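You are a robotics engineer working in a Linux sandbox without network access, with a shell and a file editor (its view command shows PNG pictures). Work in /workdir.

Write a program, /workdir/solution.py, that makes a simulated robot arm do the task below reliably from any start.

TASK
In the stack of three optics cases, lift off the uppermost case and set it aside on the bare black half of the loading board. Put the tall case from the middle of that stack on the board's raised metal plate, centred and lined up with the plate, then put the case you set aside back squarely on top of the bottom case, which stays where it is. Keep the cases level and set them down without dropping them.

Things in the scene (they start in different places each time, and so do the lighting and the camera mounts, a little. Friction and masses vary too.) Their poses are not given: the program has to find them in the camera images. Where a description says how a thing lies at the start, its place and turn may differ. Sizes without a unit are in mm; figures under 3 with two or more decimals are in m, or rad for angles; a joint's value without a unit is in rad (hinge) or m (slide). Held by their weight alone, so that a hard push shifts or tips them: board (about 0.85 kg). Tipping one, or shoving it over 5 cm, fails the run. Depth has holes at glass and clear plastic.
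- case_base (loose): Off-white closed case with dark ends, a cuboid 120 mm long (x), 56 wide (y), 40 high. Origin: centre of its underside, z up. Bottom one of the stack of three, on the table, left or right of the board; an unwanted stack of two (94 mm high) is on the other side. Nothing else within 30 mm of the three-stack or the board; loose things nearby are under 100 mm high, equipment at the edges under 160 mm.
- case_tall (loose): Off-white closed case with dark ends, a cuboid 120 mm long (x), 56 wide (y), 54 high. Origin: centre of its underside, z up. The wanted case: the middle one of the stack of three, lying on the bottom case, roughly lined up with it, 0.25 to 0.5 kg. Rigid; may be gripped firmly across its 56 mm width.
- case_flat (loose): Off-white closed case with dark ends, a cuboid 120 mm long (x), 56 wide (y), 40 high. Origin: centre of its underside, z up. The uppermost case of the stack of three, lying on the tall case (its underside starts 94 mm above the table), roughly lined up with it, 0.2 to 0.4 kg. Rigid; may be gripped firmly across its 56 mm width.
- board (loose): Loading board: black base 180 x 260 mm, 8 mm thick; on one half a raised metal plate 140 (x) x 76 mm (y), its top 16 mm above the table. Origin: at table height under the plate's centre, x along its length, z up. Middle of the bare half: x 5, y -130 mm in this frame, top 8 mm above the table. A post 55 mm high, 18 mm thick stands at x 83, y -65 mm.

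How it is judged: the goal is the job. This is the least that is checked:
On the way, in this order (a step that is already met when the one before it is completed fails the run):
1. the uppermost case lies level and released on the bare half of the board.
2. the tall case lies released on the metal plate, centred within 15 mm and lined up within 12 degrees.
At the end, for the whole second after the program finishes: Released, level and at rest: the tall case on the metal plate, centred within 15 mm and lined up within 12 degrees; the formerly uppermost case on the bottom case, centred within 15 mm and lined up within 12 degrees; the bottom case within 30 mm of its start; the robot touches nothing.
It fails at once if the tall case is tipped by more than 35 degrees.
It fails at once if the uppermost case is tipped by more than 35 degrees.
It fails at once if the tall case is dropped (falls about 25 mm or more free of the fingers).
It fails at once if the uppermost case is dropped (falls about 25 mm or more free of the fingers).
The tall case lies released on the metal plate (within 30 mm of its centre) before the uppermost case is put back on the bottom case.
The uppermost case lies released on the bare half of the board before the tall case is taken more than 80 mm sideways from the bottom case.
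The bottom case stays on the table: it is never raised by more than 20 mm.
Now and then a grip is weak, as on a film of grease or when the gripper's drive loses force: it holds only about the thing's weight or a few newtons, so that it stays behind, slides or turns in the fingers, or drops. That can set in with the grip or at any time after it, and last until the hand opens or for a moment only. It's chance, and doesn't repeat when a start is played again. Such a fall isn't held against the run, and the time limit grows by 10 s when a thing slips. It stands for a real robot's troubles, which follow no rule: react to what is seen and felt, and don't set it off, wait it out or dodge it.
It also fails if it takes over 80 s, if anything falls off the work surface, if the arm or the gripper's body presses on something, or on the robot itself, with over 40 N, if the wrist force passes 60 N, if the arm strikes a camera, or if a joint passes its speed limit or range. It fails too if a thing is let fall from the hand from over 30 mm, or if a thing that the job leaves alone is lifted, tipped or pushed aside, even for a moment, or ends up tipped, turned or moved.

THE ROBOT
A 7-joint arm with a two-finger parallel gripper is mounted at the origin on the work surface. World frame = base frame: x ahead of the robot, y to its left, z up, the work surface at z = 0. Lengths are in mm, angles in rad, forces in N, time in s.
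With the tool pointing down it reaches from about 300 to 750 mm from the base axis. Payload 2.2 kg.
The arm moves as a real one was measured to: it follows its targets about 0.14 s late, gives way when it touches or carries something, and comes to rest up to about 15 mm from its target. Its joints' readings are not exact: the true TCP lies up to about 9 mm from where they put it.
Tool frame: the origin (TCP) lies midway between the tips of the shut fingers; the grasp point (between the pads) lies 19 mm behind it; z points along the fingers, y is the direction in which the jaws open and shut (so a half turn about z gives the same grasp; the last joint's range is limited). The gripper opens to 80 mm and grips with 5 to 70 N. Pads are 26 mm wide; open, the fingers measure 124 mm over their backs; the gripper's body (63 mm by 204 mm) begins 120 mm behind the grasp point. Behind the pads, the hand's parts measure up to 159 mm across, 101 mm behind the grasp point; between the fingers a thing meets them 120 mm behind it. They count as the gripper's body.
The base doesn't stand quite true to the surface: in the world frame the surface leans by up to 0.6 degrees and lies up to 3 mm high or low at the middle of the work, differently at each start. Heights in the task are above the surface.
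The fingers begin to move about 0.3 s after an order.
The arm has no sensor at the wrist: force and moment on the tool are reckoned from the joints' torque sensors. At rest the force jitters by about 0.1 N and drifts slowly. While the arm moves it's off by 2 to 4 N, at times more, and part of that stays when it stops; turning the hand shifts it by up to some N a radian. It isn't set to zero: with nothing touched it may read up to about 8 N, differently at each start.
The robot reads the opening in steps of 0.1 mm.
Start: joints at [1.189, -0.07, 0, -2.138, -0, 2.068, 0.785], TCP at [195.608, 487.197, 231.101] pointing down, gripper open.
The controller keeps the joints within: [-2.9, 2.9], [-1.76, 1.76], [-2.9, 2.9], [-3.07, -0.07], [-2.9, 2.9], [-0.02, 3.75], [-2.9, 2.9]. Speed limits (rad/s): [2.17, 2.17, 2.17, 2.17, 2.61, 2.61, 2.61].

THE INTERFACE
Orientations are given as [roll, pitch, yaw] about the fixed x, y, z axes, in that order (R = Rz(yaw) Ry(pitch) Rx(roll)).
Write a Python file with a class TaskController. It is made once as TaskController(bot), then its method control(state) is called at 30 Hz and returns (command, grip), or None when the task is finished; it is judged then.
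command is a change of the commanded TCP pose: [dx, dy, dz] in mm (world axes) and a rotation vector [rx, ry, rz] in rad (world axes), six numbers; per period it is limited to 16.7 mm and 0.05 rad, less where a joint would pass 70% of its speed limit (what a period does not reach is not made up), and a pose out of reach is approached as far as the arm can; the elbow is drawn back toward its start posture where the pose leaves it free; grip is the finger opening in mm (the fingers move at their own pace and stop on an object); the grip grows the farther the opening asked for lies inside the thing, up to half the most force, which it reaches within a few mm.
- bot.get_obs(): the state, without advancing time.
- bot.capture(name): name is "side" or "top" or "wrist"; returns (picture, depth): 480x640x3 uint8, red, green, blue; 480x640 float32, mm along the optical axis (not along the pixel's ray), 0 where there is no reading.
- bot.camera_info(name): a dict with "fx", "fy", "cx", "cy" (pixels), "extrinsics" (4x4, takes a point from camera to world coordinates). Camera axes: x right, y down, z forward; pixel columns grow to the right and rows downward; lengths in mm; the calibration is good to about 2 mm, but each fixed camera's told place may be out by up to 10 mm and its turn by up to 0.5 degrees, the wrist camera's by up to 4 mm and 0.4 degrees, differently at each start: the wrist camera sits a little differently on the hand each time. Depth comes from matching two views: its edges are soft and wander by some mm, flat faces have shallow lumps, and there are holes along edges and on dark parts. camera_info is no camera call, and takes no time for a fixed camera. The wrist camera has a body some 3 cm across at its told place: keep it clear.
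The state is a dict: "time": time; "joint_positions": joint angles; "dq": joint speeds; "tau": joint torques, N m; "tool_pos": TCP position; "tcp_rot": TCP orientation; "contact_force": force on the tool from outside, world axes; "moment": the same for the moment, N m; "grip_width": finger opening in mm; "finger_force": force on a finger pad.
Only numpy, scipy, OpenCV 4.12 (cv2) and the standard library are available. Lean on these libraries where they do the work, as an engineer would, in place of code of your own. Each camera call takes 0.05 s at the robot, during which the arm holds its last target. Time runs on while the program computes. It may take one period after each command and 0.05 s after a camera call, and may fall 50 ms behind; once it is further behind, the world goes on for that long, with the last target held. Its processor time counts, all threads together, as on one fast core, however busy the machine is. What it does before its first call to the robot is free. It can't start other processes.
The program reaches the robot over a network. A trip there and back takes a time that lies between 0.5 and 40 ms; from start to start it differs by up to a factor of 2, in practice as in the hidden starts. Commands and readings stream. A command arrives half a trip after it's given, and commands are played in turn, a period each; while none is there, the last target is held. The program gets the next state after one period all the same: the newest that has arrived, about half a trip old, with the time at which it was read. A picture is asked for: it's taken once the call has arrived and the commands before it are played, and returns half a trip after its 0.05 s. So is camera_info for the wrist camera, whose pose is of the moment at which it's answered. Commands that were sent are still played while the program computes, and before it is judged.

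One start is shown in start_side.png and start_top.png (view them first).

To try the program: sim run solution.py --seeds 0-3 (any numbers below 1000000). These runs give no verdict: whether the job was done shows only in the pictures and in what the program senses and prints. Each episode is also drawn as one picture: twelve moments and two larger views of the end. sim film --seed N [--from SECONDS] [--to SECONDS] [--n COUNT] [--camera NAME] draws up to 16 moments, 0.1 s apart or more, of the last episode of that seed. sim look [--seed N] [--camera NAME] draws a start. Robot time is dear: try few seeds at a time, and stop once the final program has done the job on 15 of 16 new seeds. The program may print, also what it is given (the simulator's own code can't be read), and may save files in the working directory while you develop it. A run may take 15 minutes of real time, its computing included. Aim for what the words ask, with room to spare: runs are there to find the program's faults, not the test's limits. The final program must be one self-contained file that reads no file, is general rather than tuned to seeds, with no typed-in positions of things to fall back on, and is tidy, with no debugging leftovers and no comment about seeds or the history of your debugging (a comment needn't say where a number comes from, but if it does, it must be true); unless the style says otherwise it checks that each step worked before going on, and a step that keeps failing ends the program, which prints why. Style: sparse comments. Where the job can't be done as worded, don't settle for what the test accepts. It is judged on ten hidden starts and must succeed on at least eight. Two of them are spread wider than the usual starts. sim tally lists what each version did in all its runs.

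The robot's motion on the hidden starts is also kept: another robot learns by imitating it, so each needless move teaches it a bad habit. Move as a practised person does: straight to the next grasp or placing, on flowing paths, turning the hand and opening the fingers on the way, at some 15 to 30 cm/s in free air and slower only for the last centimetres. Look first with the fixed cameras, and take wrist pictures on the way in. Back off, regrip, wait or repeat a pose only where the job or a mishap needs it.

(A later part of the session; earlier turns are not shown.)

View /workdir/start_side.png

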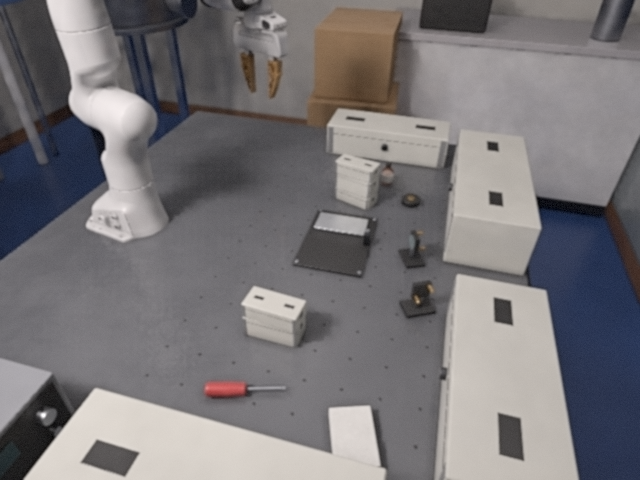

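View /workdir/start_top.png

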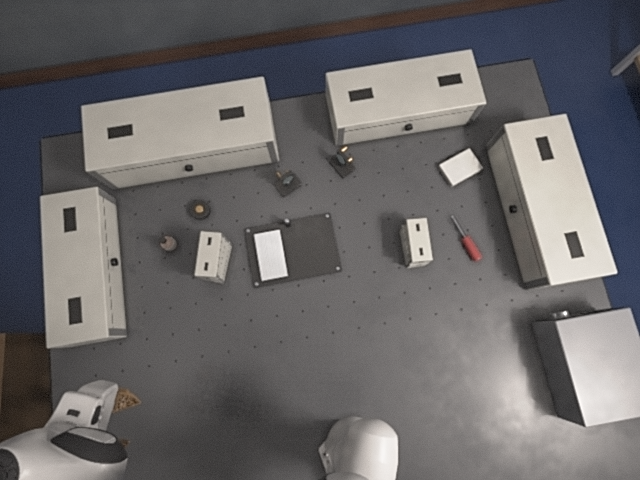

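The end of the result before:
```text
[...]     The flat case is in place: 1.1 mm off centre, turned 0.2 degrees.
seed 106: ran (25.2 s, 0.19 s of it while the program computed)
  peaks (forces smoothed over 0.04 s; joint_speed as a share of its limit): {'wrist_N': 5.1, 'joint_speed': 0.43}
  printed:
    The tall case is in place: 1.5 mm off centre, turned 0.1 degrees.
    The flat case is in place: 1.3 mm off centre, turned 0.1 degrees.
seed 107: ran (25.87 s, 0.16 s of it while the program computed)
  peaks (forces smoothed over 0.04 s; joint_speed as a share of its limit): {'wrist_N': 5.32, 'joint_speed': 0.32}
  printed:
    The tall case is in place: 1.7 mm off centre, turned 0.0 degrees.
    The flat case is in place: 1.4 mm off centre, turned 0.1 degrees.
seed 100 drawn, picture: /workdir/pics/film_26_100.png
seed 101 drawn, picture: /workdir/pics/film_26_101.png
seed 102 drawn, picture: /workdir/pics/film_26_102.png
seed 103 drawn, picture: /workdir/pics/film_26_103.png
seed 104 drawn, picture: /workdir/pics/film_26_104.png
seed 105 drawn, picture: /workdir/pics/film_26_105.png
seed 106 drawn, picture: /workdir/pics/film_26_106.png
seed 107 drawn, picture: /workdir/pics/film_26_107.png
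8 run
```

```bash
cd /workdir; cat > mont.py <<'E'
import cv2,sys,glob,numpy as np
t=[cv2.resize(cv2.imread(glob.glob(f'pics/film_*_{s}.png')[0])[675:],None,fx=.8,fy=.8) for s in range(int(sys.argv[1]),int(sys.argv[1])+8)]
cv2.imwrite('a.png',np.hstack([np.vstack(t[:4]),np.vstack(t[4:])]))
E
python3 mont.py 100
```

View /workdir/a.png

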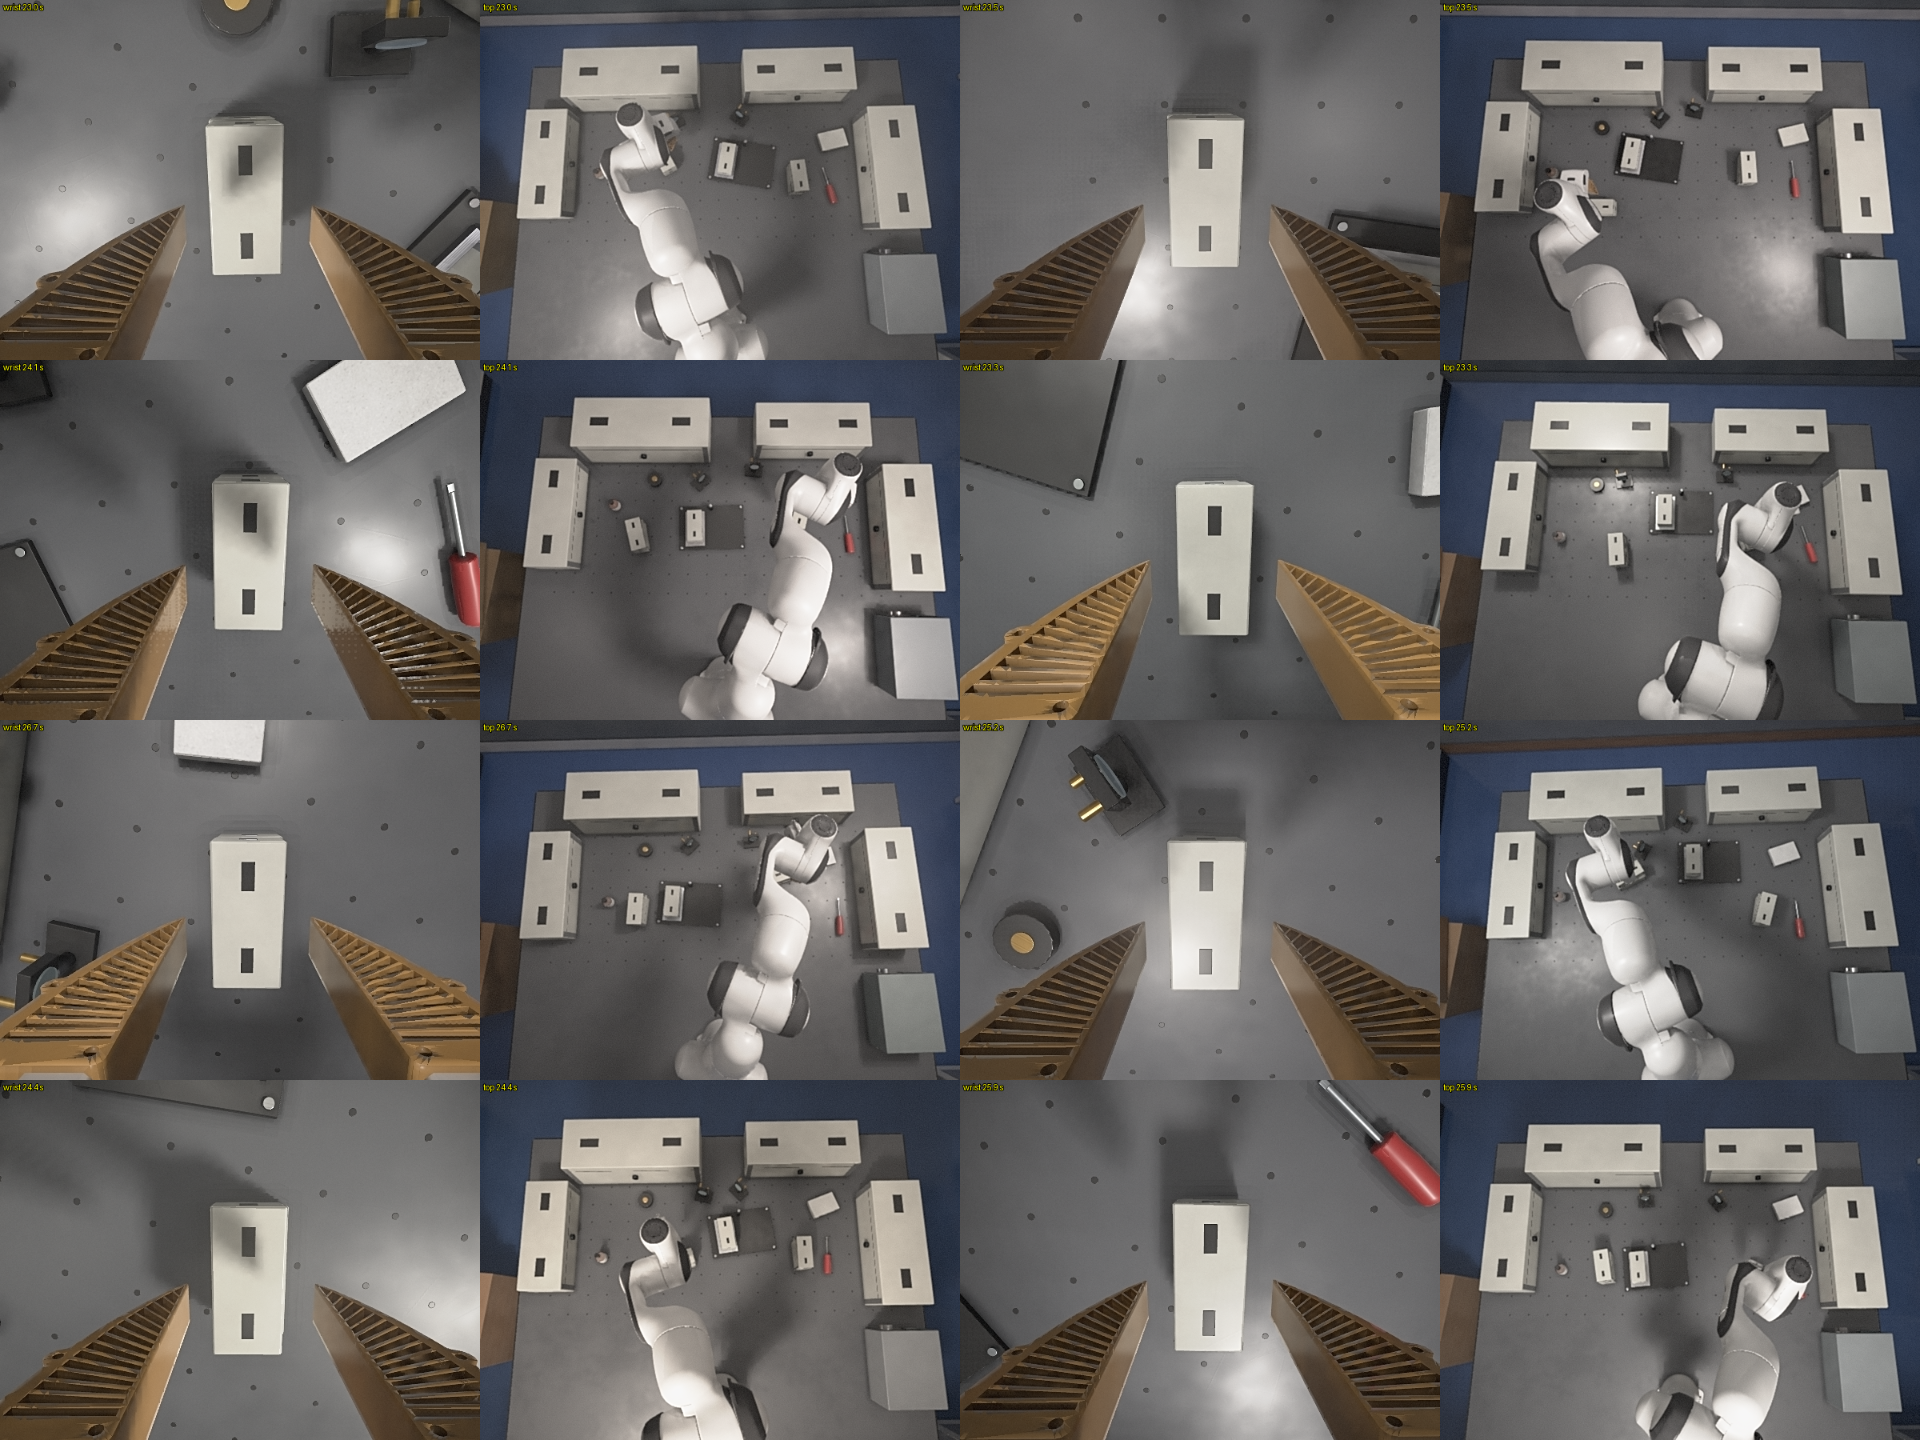

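```bash
cd /workdir; sim run solution.py --seeds 108-115 | grep -v drawn; python3 mont.py 108; sim tally
```

View /workdir/a.png

```text
seed 108: ran (25.07 s, 0.07 s of it while the program computed)
  peaks (forces smoothed over 0.04 s; joint_speed as a share of its limit): {'wrist_N': 4.91, 'joint_speed': 0.41}
  printed:
    The tall case is in place: 1.9 mm off centre, turned 0.1 degrees.
    The flat case is in place: 2.2 mm off centre, turned 0.1 degrees.
seed 109: ran (26.12 s, 0.22 s of it while the program computed)
  peaks (forces smoothed over 0.04 s; joint_speed as a share of its limit): {'wrist_N': 4.15, 'joint_speed': 0.39}
  printed:
    The tall case is in place: 0.6 mm off centre, turned 0.1 degrees.
    The flat case is in place: 1.7 mm off centre, turned 0.0 degrees.
seed 110: ran (23.27 s, 0.15 s of it while the program computed)
  peaks (forces smoothed over 0.04 s; joint_speed as a share of its limit): {'wrist_N': 5.5, 'joint_speed': 0.29}
  printed:
    The tall case is in place: 2.1 mm off centre, turned 0.2 degrees.
    The flat case is in place: 1.4 mm off centre, turned 0.1 degrees.
seed 111: ran (27.72 s, 0.14 s of it while the program computed)
  peaks (forces smoothed over 0.04 s; joint_speed as a share of its limit): {'wrist_N': 16.56, 'joint_speed': 0.39}
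  printed:
    14.2 s, tall case: it slid in the fingers
    The tall case is in place: 1.1 mm off centre, turned 0.1 degrees.
    The flat case is in place: 0.9 mm off centre, turned 0.1 degrees.
seed 112: ran (22.79 s, 0.12 s of it while the program computed)
  peaks (forces smoothed over 0.04 s; joint_speed as a share of its limit): {'wrist_N': 6.88, 'joint_speed': 0.28}
  printed:
    The tall case is in place: 0.6 mm off centre, turned 0.1 degrees.
    The flat case is in place: 0.6 mm off centre, turned 0.3 degrees.
seed 113: ran (26.25 s, 0.18 s of it while the program computed)
  peaks (forces smoothed over 0.04 s; joint_speed as a share of its limit): {'wrist_N': 6.51, 'joint_speed': 0.43}
  printed:
    The tall case is in place: 2.0 mm off centre, turned 0.2 degrees.
    The flat case is in place: 0.6 mm off centre, turned 0.0 degrees.
seed 114: ran (21.76 s, 0.1 s of it while the program computed)
  peaks (forces smoothed over 0.04 s; joint_speed as a share of its limit): {'wrist_N': 6.67, 'joint_speed': 0.22}
  printed:
    The tall case is in place: 0.9 mm off centre, turned 0.3 degrees.
    The flat case is in place: 0.8 mm off centre, turned 0.0 degrees.
seed 115: ran (24.42 s, 0.21 s of it while the program computed)
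  peaks (forces smoothed over 0.04 s; joint_speed as a share of its limit): {'wrist_N': 4.42, 'joint_speed': 0.45}
  printed:
    The tall case is in place: 1.6 mm off centre, turned 0.1 degrees.
    The flat case is in place: 1.9 mm off centre, turned 0.2 degrees.
8 run
version 1, grab.py: 6 runs, on seeds 0-5; peak wrist force 0 N, highest fall 0 mm, largest shift of a thing to be left alone 0 mm
version 2, probe.py: 2 runs, on seeds 0-1; peak wrist force 2 N, highest fall 0 mm, largest shift of a thing to be left alone 0 mm
version 3, dev.py: 1 runs, on seeds 0; peak wrist force 8 N, highest fall 0 mm, largest shift of a thing to be left alone 0 mm
version 4, dev.py: 4 runs, on seeds 1-4; peak wrist force 7 N, highest fall 0 mm, largest shift of a thing to be left alone 0 mm
version 5, dev.py: 1 runs, on seeds 5; peak wrist force 5 N, highest fall 14 mm, largest shift of a thing to be left alone 0 mm
version 6, dev.py: 1 runs, on seeds 6; peak wrist force 7 N, highest fall 0 mm, largest shift of a thing to be left alone 0 mm
version 7, dev.py: 1 runs, on seeds 7; peak wrist force 9 N, highest fall 20 mm, largest shift of a thing to be left alone 0 mm
version 8, dev.py: 1 runs, on seeds 8; peak wrist force 6 N, highest fall 96 mm, largest shift of a thing to be left alone 0 mm
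version 9, dev.py: 1 runs, on seeds 9; peak wrist force 9 N, highest fall 4 mm, largest shift of a thing to be left alone 1 mm
version 10, solution.py as it stands: 16 runs, on seeds 100-115; peak wrist force 17 N, highest fall 0 mm, largest shift of a thing to be left alone 0 mm
```

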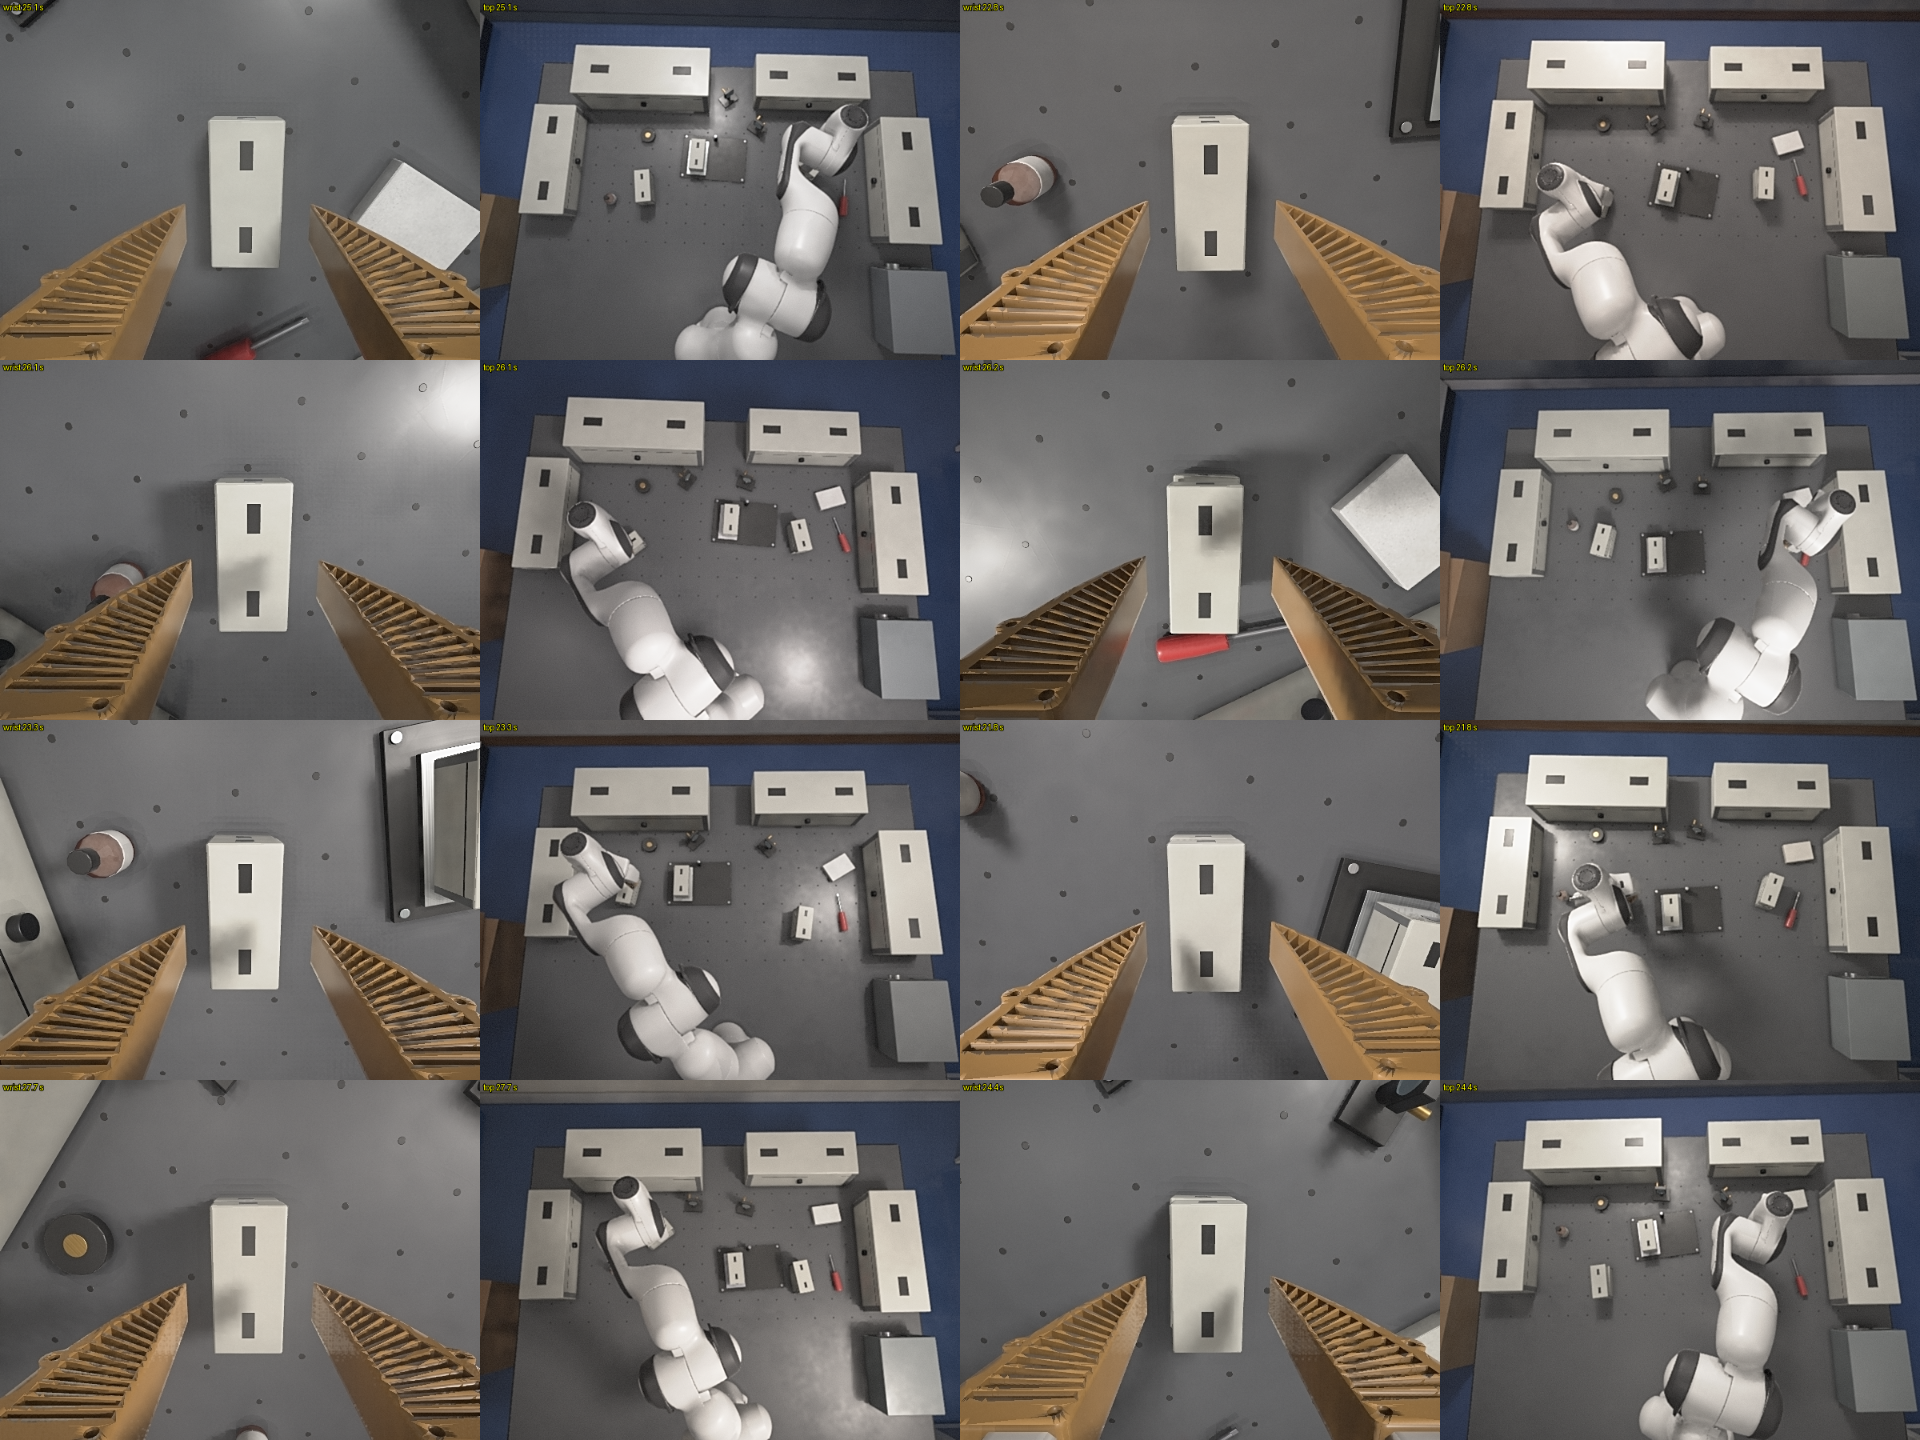

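```bash
cd /workdir; a=$(sim film --seed 111 --from 12 --to 15.3 --n 12 --camera wrist | awk '{print $2}'); cp $a b.png; python3 -c "
import cv2,glob; im=cv2.imread(glob.glob('pics/film_*_113.png')[0]); cv2.imwrite('c.png',cv2.hconcat([cv2.resize(im[800:1050,200:450],(675,675)),cv2.resize(im[450:675,900:1200],(900,675),interpolation=cv2.INTER_CUBIC)]))"
```

View /workdir/b.png

View /workdir/c.png

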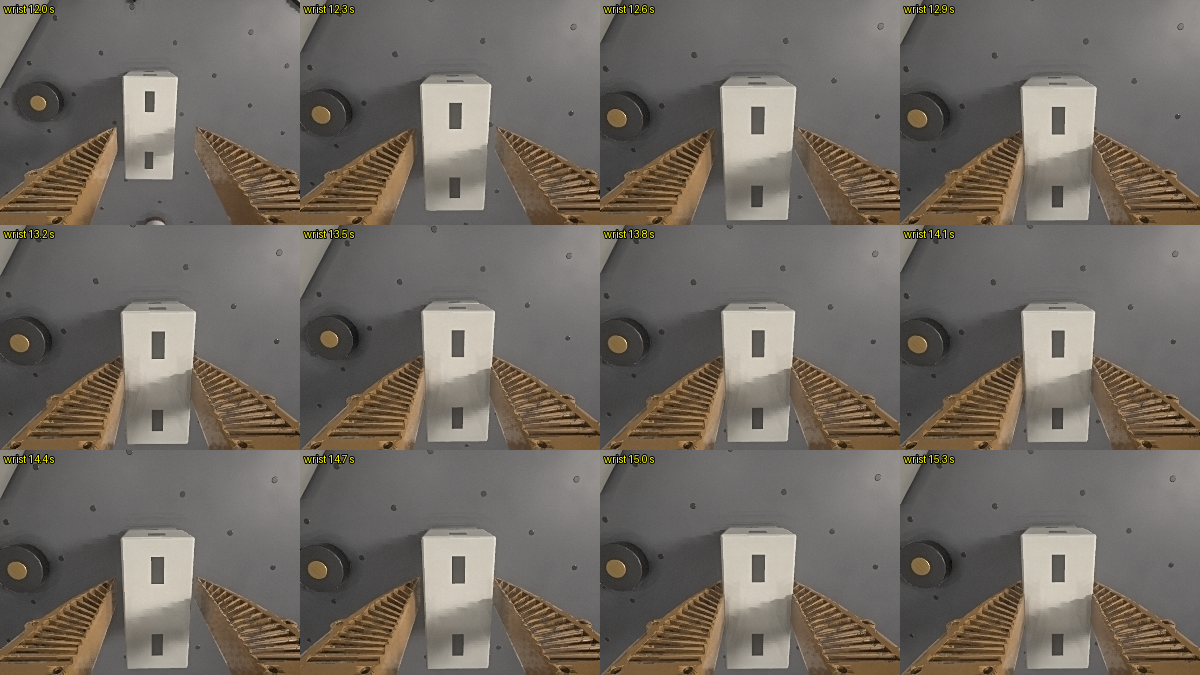

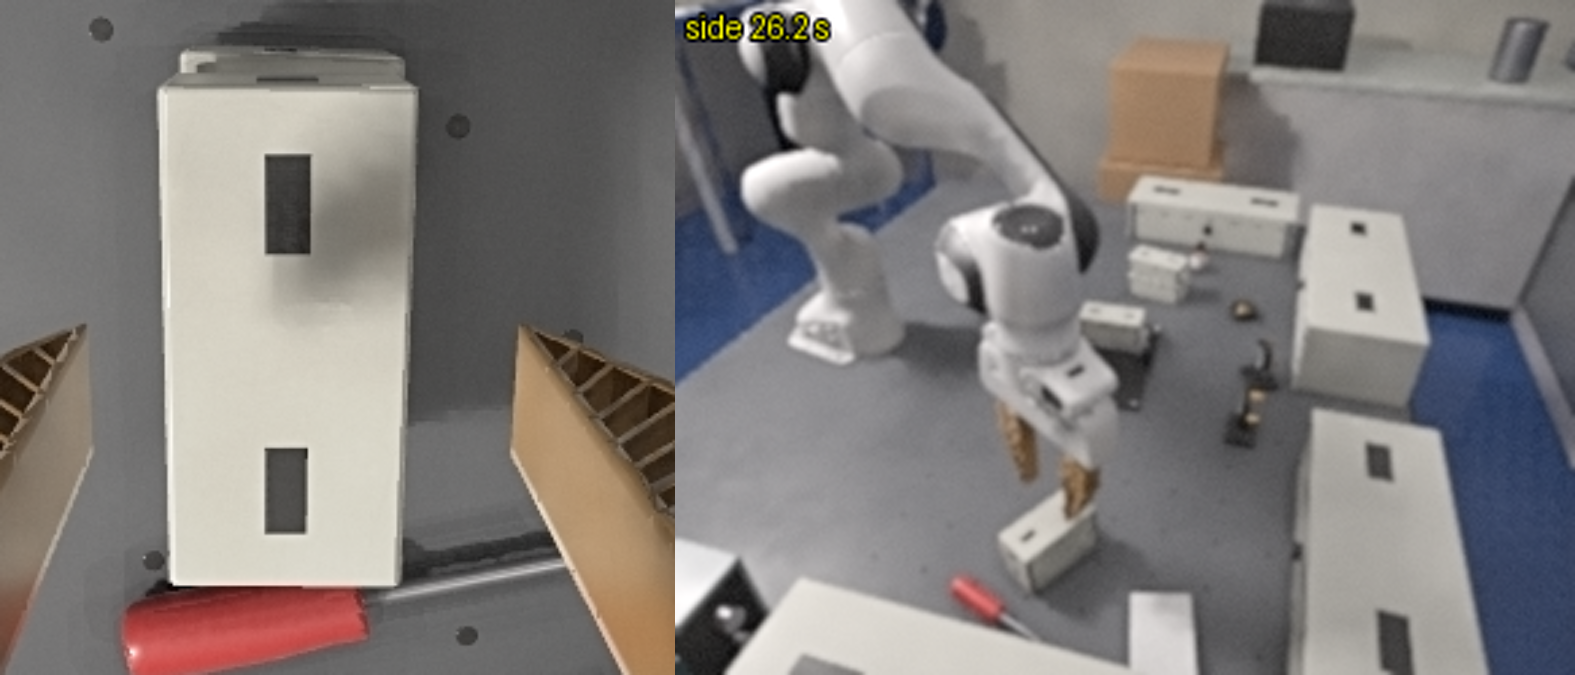

